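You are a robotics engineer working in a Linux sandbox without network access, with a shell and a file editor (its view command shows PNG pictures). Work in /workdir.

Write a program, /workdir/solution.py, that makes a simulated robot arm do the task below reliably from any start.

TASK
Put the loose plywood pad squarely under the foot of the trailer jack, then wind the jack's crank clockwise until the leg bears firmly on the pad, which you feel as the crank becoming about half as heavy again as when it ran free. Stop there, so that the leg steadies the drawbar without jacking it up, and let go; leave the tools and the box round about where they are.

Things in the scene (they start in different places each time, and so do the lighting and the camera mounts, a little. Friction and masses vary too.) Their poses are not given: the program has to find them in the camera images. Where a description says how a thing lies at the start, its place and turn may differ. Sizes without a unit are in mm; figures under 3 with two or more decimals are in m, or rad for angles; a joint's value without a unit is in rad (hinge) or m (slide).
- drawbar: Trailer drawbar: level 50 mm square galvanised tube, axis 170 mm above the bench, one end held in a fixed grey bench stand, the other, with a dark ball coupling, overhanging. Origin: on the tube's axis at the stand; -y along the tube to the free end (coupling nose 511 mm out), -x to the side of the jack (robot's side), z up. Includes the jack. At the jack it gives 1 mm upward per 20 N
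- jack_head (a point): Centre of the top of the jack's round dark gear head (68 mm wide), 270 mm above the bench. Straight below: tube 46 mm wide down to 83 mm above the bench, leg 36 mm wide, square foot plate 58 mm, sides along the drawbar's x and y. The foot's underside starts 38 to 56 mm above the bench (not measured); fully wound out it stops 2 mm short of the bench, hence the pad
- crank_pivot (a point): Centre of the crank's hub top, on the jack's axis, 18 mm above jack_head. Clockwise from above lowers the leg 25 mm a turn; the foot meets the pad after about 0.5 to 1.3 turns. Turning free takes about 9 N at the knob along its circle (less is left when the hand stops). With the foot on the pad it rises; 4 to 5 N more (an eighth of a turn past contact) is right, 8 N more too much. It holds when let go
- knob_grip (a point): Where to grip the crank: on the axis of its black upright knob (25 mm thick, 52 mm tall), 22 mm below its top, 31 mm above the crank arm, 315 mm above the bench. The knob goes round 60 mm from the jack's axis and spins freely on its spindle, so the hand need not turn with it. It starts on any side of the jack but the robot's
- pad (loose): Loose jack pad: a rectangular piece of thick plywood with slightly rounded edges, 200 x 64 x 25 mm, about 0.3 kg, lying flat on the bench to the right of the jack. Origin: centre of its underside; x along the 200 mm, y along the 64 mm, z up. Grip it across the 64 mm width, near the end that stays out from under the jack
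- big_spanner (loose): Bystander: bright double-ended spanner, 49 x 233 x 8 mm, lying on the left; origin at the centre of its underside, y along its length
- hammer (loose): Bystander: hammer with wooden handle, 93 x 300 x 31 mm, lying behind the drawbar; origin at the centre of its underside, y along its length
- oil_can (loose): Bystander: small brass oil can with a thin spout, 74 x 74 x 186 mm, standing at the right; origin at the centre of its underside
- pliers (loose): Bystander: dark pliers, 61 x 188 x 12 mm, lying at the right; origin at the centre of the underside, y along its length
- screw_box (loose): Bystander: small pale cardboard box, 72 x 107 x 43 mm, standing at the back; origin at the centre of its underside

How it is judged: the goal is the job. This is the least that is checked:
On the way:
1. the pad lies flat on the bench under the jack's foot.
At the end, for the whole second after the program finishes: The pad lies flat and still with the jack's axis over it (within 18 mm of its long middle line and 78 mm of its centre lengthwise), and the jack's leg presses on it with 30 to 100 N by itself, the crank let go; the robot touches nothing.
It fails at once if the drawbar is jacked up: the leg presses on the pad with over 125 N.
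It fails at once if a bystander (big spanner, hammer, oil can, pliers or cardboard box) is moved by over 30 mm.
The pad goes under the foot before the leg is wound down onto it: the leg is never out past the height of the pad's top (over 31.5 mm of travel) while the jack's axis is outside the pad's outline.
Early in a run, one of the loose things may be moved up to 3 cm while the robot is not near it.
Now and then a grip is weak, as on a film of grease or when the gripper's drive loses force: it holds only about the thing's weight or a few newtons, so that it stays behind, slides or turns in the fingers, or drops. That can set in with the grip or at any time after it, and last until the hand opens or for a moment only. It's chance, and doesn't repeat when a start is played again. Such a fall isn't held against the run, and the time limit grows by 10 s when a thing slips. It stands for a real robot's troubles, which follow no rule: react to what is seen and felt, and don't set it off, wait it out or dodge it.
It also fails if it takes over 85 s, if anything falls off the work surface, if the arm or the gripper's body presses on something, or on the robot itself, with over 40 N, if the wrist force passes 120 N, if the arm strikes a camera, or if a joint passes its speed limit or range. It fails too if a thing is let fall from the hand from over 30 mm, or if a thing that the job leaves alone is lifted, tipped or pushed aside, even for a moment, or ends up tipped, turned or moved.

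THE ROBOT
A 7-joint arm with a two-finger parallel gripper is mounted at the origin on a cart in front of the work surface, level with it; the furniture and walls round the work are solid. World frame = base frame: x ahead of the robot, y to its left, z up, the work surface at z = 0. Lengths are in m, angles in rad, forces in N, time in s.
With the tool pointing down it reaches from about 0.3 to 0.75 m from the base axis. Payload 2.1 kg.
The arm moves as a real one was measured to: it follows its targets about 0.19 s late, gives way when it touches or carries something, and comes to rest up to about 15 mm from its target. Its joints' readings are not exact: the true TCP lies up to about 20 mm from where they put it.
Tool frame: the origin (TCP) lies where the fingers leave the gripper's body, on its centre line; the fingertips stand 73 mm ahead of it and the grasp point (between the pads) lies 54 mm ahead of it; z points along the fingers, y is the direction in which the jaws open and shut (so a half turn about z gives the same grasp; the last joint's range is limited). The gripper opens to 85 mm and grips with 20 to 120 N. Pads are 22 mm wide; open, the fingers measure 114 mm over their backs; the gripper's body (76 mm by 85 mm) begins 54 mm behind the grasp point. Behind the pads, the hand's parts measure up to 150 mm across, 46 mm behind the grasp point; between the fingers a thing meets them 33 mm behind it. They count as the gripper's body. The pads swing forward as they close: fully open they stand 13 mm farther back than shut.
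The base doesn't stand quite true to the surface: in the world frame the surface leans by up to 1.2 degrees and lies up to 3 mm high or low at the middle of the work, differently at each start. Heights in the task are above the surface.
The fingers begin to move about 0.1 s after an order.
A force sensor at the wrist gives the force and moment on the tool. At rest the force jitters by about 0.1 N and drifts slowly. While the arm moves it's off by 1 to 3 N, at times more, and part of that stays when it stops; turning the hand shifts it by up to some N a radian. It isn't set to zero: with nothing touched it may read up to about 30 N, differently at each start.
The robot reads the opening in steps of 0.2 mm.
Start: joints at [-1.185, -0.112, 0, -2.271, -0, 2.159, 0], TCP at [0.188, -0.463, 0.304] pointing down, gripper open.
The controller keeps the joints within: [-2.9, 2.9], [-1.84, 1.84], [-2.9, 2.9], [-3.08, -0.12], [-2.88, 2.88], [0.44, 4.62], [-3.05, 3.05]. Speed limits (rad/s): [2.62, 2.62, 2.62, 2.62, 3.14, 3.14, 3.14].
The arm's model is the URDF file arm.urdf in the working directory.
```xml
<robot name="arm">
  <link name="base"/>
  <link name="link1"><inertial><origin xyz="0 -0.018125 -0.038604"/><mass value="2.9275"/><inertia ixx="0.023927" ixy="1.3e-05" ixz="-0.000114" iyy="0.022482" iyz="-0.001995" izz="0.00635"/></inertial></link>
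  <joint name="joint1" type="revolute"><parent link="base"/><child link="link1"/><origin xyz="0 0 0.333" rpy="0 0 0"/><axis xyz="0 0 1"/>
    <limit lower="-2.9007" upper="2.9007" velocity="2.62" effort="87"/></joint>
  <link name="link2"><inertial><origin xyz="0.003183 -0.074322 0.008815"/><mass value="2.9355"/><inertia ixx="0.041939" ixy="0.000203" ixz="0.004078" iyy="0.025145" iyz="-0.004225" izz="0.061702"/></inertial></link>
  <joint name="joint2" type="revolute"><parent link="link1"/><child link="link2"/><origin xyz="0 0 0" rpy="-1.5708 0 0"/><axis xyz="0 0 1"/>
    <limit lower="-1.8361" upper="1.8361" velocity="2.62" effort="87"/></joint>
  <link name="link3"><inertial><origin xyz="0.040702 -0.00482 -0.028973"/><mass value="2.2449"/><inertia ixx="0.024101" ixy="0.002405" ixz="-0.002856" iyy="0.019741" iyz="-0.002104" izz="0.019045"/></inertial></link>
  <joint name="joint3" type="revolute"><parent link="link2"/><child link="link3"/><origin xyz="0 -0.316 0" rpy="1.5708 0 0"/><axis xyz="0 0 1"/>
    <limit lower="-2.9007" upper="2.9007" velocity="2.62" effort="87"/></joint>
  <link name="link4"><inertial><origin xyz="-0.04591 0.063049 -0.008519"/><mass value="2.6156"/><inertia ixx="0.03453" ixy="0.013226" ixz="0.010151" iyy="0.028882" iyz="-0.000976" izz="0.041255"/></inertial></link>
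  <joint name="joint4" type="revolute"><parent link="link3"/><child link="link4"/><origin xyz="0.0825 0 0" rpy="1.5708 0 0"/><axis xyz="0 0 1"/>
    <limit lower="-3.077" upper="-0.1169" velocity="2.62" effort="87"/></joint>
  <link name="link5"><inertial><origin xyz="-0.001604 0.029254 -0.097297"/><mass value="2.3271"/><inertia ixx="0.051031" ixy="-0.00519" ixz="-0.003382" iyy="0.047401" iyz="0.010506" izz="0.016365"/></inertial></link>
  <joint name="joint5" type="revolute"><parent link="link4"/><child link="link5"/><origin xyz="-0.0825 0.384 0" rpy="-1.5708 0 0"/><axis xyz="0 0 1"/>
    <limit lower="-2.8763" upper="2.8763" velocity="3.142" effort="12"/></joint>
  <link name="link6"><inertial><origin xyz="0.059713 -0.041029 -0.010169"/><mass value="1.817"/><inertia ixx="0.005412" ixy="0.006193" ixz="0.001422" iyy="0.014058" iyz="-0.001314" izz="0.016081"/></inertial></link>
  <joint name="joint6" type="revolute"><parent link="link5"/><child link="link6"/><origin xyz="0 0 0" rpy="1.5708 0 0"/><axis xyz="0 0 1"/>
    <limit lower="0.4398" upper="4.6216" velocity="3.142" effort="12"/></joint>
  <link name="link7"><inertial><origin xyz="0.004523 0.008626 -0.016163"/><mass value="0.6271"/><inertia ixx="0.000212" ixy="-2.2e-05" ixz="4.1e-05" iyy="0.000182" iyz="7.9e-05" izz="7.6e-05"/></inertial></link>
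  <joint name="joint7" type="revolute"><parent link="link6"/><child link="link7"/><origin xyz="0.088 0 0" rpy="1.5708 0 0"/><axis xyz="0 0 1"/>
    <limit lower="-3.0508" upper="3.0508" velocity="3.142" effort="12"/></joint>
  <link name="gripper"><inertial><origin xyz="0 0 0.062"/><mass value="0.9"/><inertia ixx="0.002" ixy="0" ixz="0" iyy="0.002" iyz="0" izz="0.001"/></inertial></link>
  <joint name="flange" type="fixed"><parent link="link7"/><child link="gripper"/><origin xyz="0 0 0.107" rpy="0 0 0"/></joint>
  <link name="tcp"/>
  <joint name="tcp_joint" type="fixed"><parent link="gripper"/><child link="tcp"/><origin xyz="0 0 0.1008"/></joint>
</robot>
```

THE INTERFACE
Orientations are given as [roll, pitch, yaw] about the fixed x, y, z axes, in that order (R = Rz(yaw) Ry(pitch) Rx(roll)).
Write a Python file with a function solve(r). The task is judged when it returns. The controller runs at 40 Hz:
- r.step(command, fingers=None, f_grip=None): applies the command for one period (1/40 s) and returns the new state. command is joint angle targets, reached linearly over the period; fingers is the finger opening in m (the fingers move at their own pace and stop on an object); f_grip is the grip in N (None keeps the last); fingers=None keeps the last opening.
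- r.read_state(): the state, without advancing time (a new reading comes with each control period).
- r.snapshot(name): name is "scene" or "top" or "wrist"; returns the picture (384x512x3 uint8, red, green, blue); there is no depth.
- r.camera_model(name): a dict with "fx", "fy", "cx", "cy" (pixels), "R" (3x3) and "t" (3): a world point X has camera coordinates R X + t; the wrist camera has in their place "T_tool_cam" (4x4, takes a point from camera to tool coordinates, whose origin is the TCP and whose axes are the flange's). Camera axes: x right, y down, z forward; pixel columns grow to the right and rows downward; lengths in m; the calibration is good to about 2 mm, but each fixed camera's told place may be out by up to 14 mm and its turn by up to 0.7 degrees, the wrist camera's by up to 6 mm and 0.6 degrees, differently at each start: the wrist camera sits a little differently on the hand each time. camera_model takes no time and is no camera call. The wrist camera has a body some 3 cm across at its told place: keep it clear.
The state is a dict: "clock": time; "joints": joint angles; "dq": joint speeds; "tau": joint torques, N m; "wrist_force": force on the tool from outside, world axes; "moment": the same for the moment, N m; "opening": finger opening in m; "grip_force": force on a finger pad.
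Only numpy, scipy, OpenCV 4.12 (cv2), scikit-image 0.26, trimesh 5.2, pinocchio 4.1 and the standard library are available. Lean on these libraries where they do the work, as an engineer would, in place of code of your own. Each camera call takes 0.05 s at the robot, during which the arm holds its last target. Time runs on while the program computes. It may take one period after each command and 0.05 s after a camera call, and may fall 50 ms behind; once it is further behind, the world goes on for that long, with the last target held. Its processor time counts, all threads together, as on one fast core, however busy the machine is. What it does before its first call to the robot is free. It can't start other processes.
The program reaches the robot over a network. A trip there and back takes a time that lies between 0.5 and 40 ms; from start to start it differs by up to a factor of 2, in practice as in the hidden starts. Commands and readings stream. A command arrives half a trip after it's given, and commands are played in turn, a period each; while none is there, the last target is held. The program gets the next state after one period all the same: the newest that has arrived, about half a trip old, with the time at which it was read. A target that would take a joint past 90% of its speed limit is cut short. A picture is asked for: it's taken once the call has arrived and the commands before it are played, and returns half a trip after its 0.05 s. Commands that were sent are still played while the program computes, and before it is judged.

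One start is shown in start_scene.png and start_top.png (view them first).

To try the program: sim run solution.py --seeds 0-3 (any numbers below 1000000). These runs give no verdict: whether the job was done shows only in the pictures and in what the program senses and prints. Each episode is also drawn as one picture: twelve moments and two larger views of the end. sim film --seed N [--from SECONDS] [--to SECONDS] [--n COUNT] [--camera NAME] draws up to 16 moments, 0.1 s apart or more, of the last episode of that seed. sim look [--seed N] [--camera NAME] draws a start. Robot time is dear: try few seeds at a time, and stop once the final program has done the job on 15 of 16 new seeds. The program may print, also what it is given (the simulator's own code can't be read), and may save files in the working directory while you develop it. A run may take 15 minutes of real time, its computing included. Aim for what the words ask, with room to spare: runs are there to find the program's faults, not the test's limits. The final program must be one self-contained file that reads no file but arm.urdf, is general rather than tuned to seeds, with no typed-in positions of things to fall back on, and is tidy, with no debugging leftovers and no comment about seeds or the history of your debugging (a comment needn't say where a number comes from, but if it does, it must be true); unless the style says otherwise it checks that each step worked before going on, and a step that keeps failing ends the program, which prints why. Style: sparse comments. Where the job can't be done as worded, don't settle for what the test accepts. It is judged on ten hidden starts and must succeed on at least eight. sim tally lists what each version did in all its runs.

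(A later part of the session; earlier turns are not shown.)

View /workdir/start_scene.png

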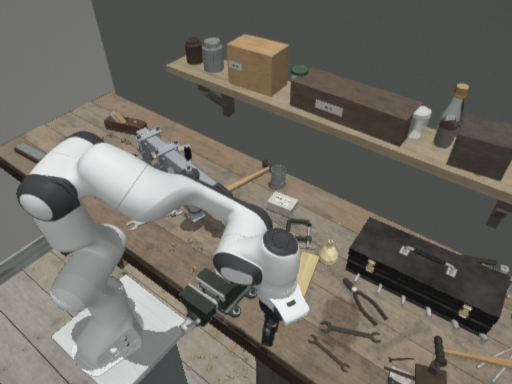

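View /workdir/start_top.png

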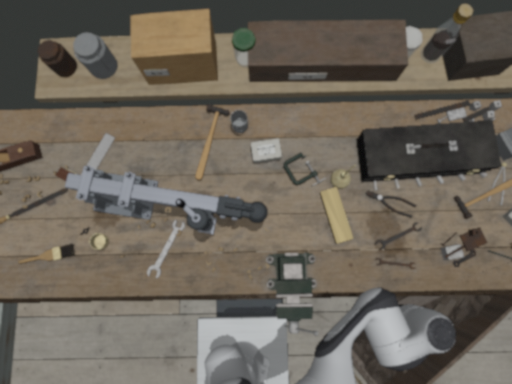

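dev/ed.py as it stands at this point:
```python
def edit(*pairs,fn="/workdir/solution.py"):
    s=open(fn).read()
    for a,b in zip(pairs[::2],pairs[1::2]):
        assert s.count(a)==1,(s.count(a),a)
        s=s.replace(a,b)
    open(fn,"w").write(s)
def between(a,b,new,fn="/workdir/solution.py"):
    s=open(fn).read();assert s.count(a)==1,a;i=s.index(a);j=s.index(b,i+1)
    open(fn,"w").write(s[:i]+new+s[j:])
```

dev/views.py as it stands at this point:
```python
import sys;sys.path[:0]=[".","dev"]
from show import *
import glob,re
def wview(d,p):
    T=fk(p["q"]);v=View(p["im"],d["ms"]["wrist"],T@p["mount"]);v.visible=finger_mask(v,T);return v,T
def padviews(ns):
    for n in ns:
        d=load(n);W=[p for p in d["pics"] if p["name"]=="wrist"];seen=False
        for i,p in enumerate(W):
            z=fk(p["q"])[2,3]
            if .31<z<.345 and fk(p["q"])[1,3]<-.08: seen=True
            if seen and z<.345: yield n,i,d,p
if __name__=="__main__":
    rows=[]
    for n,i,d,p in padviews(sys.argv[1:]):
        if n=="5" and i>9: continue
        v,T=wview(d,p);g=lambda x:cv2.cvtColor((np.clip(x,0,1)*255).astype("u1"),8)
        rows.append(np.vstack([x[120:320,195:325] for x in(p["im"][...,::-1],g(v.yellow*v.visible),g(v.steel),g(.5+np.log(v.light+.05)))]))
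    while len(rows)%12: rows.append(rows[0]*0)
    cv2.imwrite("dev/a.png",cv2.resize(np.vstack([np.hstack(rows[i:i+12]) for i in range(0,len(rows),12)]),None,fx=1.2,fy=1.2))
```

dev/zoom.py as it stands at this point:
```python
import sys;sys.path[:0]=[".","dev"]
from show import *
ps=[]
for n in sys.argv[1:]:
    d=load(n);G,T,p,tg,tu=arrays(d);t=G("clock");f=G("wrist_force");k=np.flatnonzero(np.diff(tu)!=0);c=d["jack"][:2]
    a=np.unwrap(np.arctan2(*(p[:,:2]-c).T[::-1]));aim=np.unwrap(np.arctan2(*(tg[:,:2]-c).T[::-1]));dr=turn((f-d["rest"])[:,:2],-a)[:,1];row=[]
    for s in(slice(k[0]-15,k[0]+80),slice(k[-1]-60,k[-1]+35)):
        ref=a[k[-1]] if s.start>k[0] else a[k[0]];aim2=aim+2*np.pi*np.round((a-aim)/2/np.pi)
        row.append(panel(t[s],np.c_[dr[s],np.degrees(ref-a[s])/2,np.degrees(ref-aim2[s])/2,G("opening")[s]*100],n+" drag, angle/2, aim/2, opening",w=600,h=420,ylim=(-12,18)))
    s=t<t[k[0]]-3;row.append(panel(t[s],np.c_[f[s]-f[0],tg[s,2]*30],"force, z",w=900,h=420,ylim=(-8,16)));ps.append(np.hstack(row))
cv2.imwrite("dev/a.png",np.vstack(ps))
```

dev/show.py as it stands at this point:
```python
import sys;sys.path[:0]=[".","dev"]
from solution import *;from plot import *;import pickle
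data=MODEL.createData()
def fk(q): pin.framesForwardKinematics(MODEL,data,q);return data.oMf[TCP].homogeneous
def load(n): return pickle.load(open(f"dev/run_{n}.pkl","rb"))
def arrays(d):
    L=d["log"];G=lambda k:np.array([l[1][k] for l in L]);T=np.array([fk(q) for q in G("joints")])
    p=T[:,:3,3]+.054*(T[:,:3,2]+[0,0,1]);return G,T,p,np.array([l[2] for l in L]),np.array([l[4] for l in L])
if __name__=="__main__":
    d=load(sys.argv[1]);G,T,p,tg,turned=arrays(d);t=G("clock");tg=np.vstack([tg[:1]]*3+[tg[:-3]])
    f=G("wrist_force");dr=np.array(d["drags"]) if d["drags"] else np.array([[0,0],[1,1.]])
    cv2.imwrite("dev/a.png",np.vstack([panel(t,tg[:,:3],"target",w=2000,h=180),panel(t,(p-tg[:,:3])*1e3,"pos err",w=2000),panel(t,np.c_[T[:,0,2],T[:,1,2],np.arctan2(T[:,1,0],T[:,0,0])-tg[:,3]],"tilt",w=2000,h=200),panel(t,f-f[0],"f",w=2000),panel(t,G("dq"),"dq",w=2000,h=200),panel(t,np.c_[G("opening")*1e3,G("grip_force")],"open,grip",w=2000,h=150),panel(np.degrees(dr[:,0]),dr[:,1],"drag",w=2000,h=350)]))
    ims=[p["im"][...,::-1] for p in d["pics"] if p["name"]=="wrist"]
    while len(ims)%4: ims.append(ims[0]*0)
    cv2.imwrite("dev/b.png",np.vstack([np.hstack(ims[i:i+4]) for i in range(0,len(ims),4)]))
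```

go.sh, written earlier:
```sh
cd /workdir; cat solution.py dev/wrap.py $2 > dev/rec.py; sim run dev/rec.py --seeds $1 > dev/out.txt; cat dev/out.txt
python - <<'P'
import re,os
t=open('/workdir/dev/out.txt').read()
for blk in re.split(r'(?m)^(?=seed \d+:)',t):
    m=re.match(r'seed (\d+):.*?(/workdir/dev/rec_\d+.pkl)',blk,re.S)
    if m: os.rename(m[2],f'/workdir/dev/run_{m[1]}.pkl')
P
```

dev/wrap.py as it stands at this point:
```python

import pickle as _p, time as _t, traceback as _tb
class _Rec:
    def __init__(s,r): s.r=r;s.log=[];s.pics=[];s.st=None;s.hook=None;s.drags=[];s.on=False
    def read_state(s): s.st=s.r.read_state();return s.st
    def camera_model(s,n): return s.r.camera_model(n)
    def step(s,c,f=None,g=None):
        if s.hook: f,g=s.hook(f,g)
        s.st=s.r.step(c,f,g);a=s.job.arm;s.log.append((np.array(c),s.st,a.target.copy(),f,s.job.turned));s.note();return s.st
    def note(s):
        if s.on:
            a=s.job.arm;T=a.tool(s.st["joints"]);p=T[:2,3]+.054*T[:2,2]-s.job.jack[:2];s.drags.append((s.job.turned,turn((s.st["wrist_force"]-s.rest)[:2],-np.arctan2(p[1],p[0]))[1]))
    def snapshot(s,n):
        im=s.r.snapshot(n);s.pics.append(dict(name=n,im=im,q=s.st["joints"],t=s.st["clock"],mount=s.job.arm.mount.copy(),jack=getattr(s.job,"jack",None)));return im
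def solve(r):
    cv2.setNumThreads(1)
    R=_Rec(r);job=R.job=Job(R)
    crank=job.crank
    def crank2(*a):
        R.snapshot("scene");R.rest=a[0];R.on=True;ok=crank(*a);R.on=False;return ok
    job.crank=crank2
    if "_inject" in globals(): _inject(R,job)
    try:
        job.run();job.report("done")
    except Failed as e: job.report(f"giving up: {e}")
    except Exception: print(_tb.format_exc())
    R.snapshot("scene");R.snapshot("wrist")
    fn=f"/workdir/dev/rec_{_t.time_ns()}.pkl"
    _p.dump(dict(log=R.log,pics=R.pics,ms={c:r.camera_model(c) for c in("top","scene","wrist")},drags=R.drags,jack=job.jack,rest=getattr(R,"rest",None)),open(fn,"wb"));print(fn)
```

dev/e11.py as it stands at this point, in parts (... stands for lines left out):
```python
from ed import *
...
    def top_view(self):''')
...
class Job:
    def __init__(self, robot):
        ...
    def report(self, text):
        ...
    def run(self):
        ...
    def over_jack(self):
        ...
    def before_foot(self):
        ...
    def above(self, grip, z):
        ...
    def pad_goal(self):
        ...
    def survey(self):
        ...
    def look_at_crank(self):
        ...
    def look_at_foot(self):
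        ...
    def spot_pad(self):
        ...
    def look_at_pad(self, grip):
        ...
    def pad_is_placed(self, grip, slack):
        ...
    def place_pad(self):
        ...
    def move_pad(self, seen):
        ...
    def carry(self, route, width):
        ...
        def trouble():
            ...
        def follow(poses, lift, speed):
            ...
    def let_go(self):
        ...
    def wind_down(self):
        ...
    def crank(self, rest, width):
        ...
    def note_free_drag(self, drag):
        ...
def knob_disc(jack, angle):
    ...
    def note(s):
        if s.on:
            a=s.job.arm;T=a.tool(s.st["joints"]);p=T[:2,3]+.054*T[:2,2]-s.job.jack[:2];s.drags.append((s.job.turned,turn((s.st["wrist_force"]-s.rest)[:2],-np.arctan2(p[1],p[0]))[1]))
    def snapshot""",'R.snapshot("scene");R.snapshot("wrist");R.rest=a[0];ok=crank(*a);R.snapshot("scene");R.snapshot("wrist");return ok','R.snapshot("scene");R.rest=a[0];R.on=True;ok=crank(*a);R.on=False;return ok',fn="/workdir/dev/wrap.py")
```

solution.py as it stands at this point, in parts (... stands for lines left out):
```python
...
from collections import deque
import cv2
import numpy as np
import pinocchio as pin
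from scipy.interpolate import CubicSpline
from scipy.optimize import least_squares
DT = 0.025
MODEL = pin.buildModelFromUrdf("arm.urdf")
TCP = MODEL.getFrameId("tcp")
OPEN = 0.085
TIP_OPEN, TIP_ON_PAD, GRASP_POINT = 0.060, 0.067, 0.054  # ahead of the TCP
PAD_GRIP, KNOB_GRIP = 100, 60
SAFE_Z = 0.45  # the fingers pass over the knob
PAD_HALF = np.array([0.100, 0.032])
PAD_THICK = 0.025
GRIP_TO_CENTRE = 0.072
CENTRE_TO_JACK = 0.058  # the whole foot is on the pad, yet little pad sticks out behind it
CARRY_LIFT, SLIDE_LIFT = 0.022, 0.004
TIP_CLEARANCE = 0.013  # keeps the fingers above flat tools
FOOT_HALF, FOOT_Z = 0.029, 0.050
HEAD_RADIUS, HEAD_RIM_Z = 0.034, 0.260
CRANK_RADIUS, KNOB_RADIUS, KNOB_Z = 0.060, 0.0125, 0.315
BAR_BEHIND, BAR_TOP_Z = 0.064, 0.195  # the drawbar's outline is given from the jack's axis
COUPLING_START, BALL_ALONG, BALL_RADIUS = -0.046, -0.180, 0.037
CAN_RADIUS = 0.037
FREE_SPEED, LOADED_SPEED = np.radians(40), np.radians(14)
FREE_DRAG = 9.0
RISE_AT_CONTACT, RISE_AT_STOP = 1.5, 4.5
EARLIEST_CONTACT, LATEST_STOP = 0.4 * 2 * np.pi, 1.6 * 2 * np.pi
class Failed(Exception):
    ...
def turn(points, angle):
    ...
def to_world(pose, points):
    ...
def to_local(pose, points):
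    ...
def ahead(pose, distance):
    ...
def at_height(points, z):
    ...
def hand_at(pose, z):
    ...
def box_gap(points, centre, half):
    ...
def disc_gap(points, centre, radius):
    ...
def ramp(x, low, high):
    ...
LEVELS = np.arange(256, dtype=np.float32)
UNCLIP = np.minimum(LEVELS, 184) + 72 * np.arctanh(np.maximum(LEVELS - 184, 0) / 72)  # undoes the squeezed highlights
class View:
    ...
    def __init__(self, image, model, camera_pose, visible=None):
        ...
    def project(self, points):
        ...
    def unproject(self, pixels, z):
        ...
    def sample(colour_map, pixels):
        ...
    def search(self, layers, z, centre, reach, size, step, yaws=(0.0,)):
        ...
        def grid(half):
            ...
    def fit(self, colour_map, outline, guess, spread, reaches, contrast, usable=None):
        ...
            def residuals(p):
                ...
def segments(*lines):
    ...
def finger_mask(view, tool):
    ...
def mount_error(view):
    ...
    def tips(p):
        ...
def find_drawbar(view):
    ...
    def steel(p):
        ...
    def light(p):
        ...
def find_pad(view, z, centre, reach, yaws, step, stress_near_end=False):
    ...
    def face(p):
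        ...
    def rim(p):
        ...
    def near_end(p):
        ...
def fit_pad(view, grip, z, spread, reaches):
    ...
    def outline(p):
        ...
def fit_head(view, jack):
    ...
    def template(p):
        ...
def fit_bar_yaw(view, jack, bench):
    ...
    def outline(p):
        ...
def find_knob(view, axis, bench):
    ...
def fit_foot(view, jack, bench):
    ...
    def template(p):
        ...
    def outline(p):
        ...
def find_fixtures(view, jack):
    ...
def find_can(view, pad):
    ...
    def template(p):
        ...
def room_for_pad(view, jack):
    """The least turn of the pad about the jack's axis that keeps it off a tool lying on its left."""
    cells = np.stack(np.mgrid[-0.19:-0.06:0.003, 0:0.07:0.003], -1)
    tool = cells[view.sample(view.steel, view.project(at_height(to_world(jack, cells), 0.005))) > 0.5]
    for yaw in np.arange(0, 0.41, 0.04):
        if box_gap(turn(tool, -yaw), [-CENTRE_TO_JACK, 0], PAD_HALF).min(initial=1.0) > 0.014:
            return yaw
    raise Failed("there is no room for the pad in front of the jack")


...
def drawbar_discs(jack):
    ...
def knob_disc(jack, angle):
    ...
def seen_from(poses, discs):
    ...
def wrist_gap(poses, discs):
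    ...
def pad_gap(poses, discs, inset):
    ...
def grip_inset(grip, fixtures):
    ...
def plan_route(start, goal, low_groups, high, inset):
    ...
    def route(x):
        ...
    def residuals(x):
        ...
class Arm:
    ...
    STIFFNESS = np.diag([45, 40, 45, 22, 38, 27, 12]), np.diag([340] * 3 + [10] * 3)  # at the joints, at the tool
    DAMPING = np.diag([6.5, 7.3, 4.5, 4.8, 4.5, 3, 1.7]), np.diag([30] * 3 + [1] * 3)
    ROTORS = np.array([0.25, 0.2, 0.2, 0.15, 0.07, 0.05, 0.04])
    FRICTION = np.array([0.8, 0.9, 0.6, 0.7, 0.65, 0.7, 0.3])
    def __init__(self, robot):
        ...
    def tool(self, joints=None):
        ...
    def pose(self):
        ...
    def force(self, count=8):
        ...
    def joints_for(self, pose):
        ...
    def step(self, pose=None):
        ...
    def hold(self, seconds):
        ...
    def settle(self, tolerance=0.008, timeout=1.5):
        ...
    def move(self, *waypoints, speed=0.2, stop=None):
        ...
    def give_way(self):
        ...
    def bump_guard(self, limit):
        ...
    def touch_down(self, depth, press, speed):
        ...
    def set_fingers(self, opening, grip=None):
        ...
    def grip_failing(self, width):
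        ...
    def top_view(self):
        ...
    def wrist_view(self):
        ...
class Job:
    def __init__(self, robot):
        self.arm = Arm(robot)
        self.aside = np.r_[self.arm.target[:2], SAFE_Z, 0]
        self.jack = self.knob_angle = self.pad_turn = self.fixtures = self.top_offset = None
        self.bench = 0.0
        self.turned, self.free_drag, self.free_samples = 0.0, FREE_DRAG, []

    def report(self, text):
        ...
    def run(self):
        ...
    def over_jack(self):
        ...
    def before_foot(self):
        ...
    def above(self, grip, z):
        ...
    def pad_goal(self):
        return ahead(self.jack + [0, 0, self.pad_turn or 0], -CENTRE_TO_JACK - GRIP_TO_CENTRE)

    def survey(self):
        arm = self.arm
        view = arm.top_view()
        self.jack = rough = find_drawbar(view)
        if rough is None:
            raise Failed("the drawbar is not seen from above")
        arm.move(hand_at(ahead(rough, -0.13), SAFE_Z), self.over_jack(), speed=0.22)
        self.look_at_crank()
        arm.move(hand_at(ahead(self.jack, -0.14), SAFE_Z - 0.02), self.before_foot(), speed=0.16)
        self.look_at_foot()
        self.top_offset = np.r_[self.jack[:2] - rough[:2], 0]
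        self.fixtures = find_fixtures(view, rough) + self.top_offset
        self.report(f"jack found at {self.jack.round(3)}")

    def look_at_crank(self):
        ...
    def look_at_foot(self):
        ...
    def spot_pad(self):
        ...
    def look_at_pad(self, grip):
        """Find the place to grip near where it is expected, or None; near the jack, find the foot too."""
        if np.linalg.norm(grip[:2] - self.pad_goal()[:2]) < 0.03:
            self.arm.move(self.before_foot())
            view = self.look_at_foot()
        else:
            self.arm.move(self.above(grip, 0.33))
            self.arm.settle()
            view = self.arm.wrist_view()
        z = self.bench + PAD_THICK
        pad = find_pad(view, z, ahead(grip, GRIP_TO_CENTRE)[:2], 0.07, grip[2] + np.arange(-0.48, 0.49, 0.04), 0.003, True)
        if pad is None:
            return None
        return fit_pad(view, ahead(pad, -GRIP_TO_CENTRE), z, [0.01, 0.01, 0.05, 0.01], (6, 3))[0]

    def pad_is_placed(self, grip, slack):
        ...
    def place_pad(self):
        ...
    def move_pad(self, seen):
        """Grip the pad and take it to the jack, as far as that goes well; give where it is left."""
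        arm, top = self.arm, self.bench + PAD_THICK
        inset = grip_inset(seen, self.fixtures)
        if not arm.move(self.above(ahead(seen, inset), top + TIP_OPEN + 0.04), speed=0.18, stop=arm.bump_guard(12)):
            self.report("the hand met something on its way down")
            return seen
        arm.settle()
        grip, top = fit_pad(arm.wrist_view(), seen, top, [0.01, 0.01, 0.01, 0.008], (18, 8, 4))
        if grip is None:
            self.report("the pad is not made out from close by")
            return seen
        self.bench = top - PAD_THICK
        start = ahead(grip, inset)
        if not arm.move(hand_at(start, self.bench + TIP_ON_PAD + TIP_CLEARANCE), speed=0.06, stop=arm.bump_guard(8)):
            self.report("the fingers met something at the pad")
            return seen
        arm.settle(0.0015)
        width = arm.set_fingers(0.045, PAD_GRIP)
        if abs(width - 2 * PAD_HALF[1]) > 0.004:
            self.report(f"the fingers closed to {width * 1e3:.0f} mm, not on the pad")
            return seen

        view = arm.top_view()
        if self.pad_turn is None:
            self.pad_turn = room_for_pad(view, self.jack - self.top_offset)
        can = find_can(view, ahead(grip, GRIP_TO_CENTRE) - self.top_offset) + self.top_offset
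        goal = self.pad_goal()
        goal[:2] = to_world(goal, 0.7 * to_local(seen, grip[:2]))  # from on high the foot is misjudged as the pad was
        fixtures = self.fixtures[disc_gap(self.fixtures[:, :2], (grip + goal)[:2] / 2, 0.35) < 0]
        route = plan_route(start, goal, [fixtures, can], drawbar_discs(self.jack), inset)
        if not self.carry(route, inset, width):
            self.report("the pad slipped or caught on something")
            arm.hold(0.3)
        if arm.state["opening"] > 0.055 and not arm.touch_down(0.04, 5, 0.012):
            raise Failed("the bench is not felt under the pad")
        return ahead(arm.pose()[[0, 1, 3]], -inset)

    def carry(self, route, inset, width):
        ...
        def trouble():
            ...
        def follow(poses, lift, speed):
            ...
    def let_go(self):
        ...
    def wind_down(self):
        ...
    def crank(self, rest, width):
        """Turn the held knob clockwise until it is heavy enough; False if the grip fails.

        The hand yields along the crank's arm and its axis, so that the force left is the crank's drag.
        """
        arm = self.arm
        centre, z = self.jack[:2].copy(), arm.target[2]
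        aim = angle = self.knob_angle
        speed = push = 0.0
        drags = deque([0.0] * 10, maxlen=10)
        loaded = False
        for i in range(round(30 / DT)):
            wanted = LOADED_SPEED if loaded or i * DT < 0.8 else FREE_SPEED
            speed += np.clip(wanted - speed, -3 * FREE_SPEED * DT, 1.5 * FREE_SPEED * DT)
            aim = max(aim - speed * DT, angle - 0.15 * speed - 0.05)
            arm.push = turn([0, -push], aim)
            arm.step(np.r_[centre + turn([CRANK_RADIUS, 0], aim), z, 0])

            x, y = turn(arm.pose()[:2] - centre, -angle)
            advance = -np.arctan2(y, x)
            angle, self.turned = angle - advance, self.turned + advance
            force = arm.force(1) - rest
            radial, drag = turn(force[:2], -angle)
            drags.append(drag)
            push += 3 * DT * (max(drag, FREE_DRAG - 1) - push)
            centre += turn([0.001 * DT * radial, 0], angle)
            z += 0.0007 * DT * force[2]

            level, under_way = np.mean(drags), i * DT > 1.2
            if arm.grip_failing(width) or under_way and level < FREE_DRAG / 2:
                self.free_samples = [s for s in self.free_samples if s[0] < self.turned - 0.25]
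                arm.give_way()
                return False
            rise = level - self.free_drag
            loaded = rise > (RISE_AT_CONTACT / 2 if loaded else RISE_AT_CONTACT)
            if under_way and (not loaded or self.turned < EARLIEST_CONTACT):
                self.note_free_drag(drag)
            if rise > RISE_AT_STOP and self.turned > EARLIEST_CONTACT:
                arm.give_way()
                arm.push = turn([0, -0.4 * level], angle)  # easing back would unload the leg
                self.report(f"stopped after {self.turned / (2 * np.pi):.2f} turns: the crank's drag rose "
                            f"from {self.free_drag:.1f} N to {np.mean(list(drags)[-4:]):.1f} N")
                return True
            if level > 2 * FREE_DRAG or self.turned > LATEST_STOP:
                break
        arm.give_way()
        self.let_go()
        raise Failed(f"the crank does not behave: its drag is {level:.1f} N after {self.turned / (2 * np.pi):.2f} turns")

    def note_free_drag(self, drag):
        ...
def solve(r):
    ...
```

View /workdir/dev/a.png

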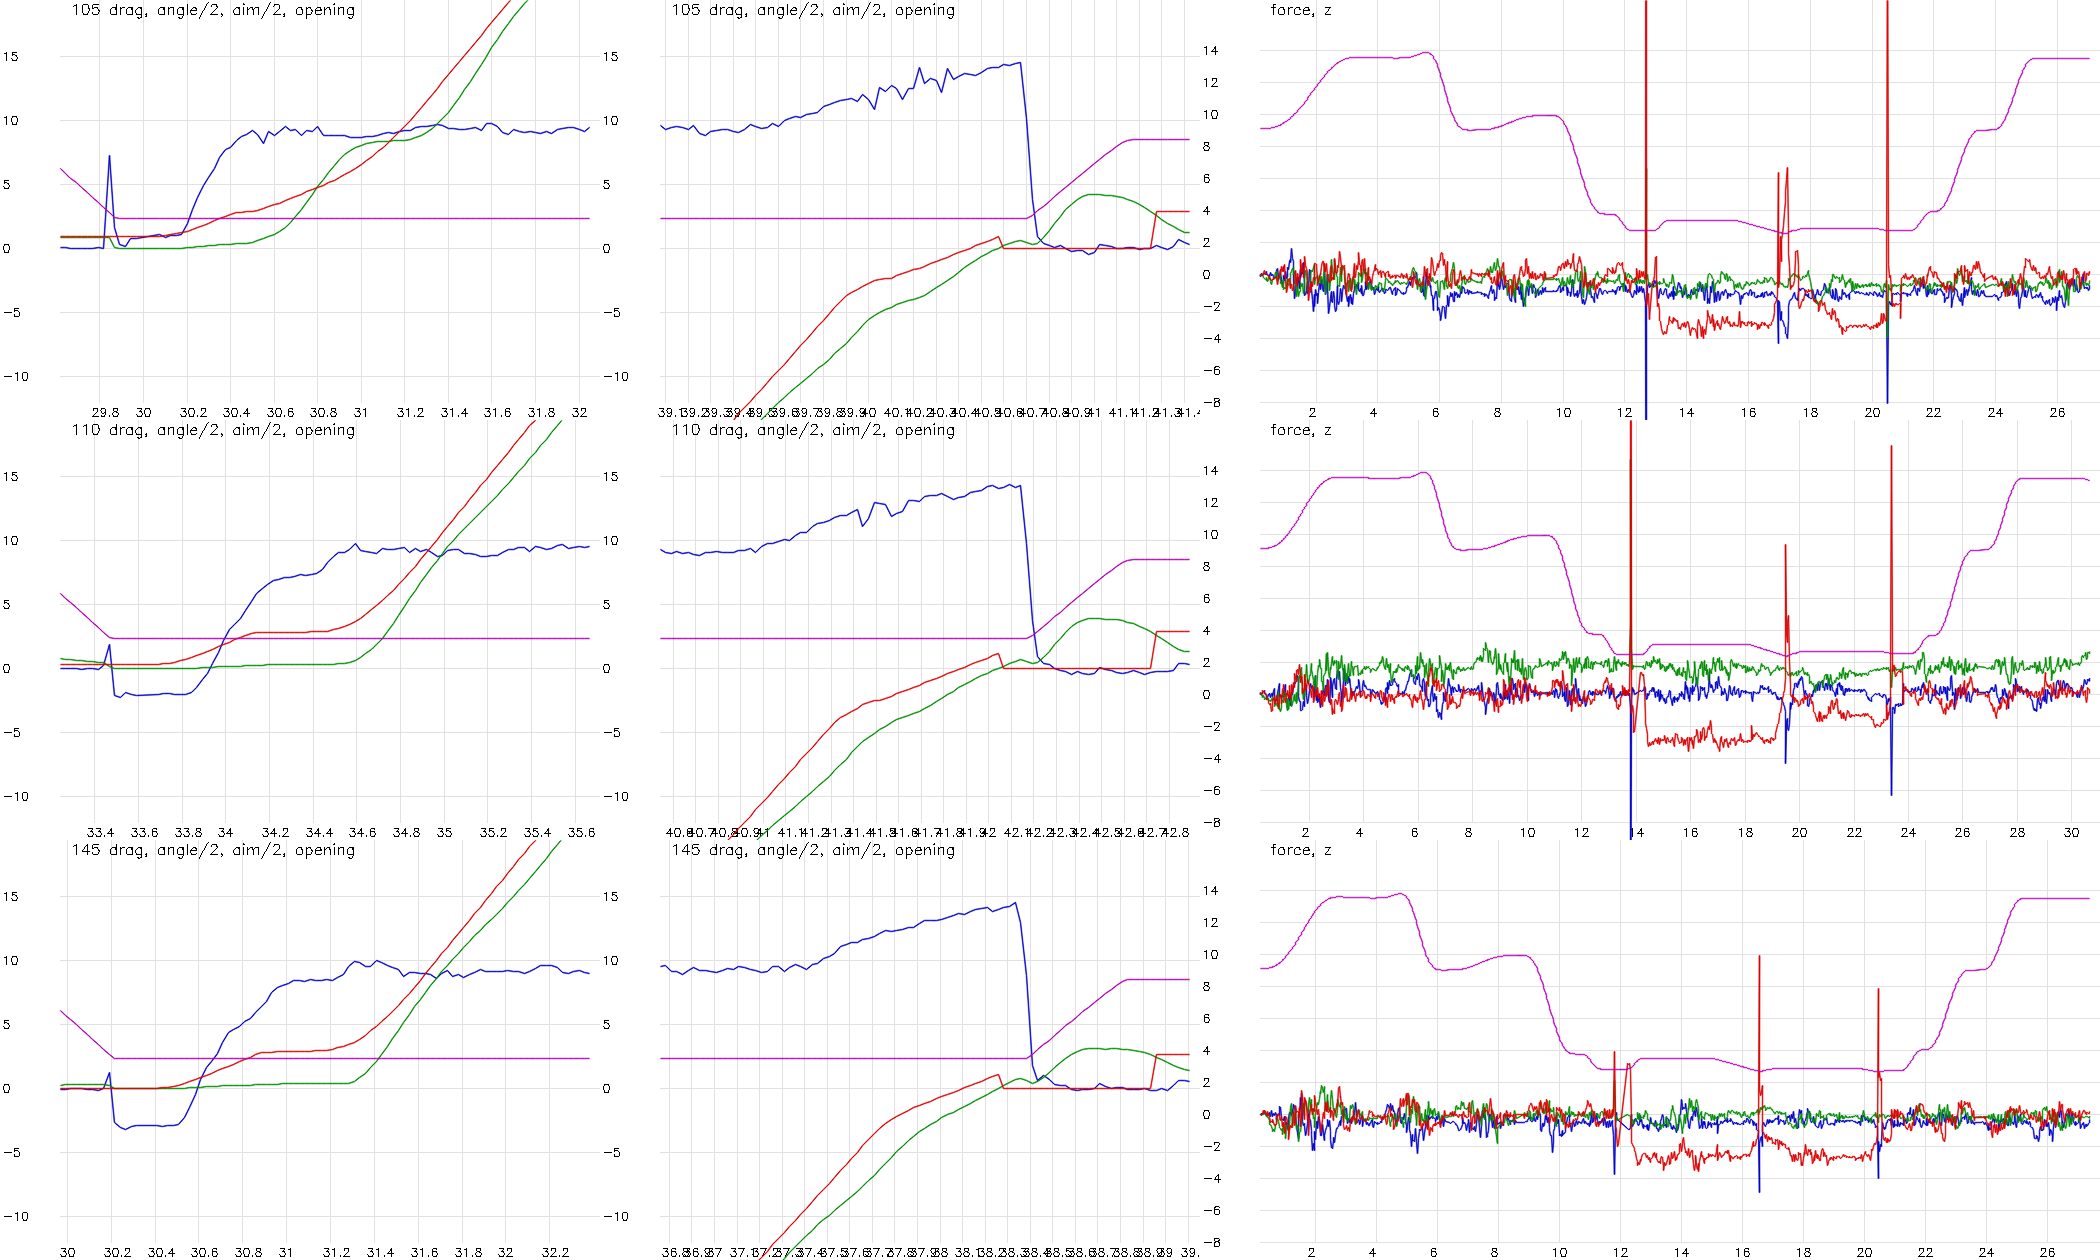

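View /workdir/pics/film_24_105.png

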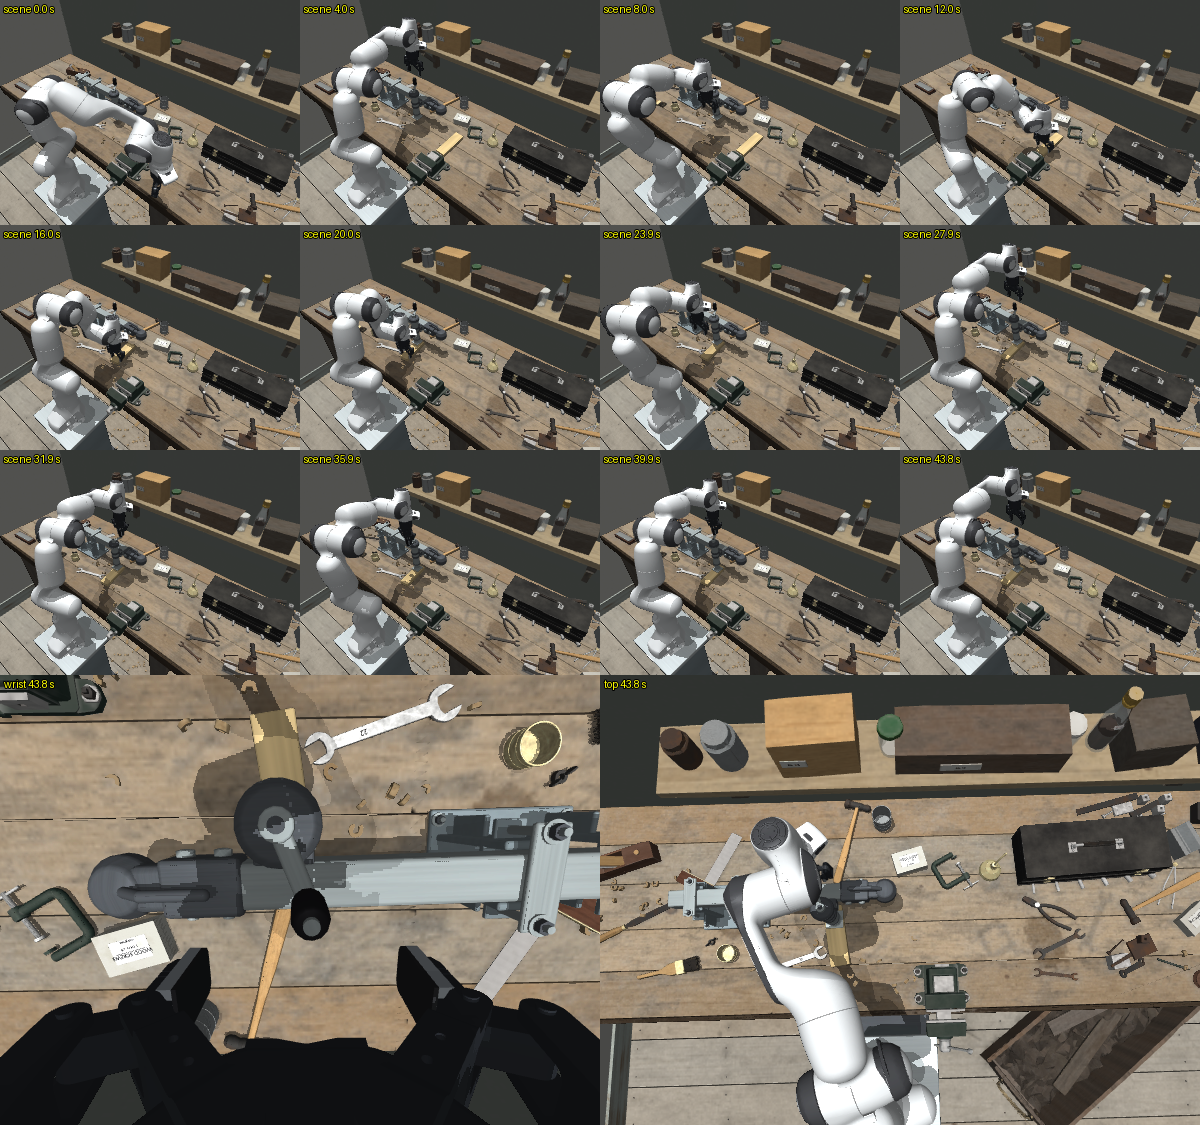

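```bash
cd /workdir; cat > dev/e13.py <<'E'
from ed import *
edit("    tool = cells[view.sample(view.steel, view.project(at_height(to_world(jack, cells), 0.005))) > 0.5]\n",
"    steel = cv2.blur(view.steel * view.visible, (2, 2))\n    tool = cells[view.sample(steel, view.project(at_height(to_world(jack, cells), 0.005))) > 0.5]\n",
"        self.look_at_foot()\n        self.top_offset","        self.pad_turn = room_for_pad(self.look_at_foot(), self.jack)\n        self.top_offset",
"        if self.pad_turn is None:\n            self.pad_turn = room_for_pad(view, self.jack - self.top_offset)\n","        if to_local(self.jack, start[:2])[1] < -0.2:  # the arm hides nothing in front of the jack\n            self.pad_turn = max(self.pad_turn, room_for_pad(view, self.jack - self.top_offset))\n",
"self.pad_turn or 0]","self.pad_turn]",
"        self.pad_turn = room_for_pad(self.look_at_foot(), self.jack)\n","        foot_view = self.look_at_foot()\n        self.pad_turn = room_for_pad(foot_view, self.jack)\n",
"self.turned, self.free_drag, self.free_samples = 0.0, FREE_DRAG, []","self.turned, self.loaded_at = 0.0, -np.inf\n        self.free_drag, self.free_samples = FREE_DRAG, []",
"        loaded = False\n        for i in range(round(30 / DT)):\n","        for i in range(round(35 / DT)):\n            loaded = self.turned < self.loaded_at + 0.5\n",
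"            loaded = rise > (RISE_AT_CONTACT / 2 if loaded else RISE_AT_CONTACT)\n            if under_way and (not loaded or self.turned < EARLIEST_CONTACT):\n                self.note_free_drag(drag)\n",
"            if rise > RISE_AT_CONTACT and self.turned > EARLIEST_CONTACT:\n                self.loaded_at = self.turned\n            elif under_way and not loaded:\n                self.note_free_drag(drag)\n",
"if rise > RISE_AT_STOP and self.turned > EARLIEST_CONTACT:","if loaded and rise > RISE_AT_STOP:",
"-3 * FREE_SPEED * DT, 1.5 *","-2 * FREE_SPEED * DT, 1.5 *")
edit('R.snapshot("scene");R.snapshot("wrist")\n    fn','R.snapshot("scene");R.snapshot("wrist");R.snapshot("top")\n    fn',fn="/workdir/dev/wrap.py")
E
python dev/e13.py; cat > dev/t6.py <<'E'
import sys;sys.path[:0]=[".","dev"]
from views import *
ims=[]
for n in "3 5 7 10 102 105 110 145".split():
    d=load(n);W=[p for p in d["pics"] if p["name"]=="wrist" and .26<fk(p["q"])[2,3]<.315];v,T=wview(d,W[0]);j,s=fit_foot(v,d["jack"],0)
    cells=np.stack(np.mgrid[-0.19:-0.06:0.003, 0:0.07:0.003], -1)
    print(n,round(s,2),room_for_pad(v,j),v.sample(cv2.blur(v.steel,(2,2)),v.project(at_height(to_world(j,cells),.005))).max())
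    if n=="105": ims=[cv2.resize(p["im"][110:320,190:440,::-1],None,fx=3.5,fy=3.5,interpolation=cv2.INTER_CUBIC) for p in W]
cv2.imwrite("dev/c.png",np.hstack(ims))
E
python dev/t6.py
cat > dev/inj_slip.py <<'E'

def _inject(R,job):
    st=dict(pad=0,knob=0,k2=0)
    def hook(f,g):
        a=job.arm
        if f==0.045 and a.state["opening"]>.055 and a.state["grip_force"]>20 and st["pad"]==0 and a.target[1]>job.jack[1]-.17: st["pad"]=1;print("INJECT pad",a.state["clock"])
        if 0<st["pad"]<9: st["pad"]+=1;return .072,g
        if f==0 and st["k2"]==0 and job.turned>2.6: st["k2"]=1;print("INJECT knob",a.state["clock"])
        if 0<st["k2"]<9: st["k2"]+=1;return .032,g
        if f==0 and st["knob"]==0 and job.loaded_at>0 and np.mean([d[1] for d in R.drags[-6:]])>12.6: st["knob"]=1;print("INJECT knob loaded",a.state["clock"])
        if 0<st["knob"]<9: st["knob"]+=1;return .032,g
        return f,g
    R.hook=hook
E
bash dev/go.sh 1,11 dev/inj_slip.py; python dev/lift.py 1 11; python dev/zoom.py 1 11; cp dev/a.png dev/z.png; python dev/show.py 1
```

View /workdir/dev/z.png

View /workdir/dev/c.png

```text
3 1.0 0.0 0.0
5 1.0 0.0 0.0
7 0.83 0.0 0.10209532
10 0.92 0.0 0.04702979
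102 0.85 0.0 0.030329138
105 1.0 0.16 0.81146705
110 1.0 0.0 0.06530926
145 1.0 0.0 0.025153572
seed 1: ran (7.73 s, 0.1 s of it while the program computed)
  peaks (forces smoothed over 0.04 s; joint_speed as a share of its limit): {'wrist_N': 0.69, 'joint_speed': 0.48}
  printed:
      6.2 s  giving up: the jack's head and knob are not made out
    /workdir/dev/rec_1799226577473248694.pkl
seed 11: ran (67.53 s, 0.72 s of it while the program computed)
  peaks (forces smoothed over 0.04 s; joint_speed as a share of its limit): {'wrist_N': 21.09, 'joint_speed': 0.62}
  printed:
      7.5 s  jack found at [ 0.528  0.068 -0.046]
    INJECT pad 16.2583
     16.4 s  the pad slipped or caught on something
     32.6 s  the jack's axis is 55 mm along the pad and 0.1 mm across it, -0.2 degrees off square
    INJECT knob 44.325
     45.1 s  no hold on the knob after 0.43 turns
    INJECT knob loaded 56.8917
     57.7 s  no hold on the knob after 0.98 turns
     64.2 s  stopped after 0.99 turns: the crank's drag rose from 9.3 N to 14.5 N
     66.0 s  done
    /workdir/dev/rec_1799226631801763323.pkl
seed 1 drawn, picture: /workdir/pics/film_26_1.png
seed 11 drawn, picture: /workdir/pics/film_26_11.png
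2 run
Traceback (most recent call last):
  File "/workdir/dev/lift.py", line 24, in <module>
    rad=np.sqrt(np.maximum((F[:,:2]**2).sum(1)-dr[:,1]**2,0))
                                               ~~^^^^^
IndexError: too many indices for array: array is 1-dimensional, but 2 were indexed
Traceback (most recent call last):
  File "/workdir/dev/zoom.py", line 6, in <module>
    a=np.unwrap(np.arctan2(*(p[:,:2]-c).T[::-1]));aim=np.unwrap(np.arctan2(*(tg[:,:2]-c).T[::-1]));dr=turn((f-d["rest"])[:,:2],-a)[:,1];row=[]
                                                                                                            ~^~~~~~~~~~
TypeError: unsupported operand type(s) for -: 'float' and 'NoneType'
```

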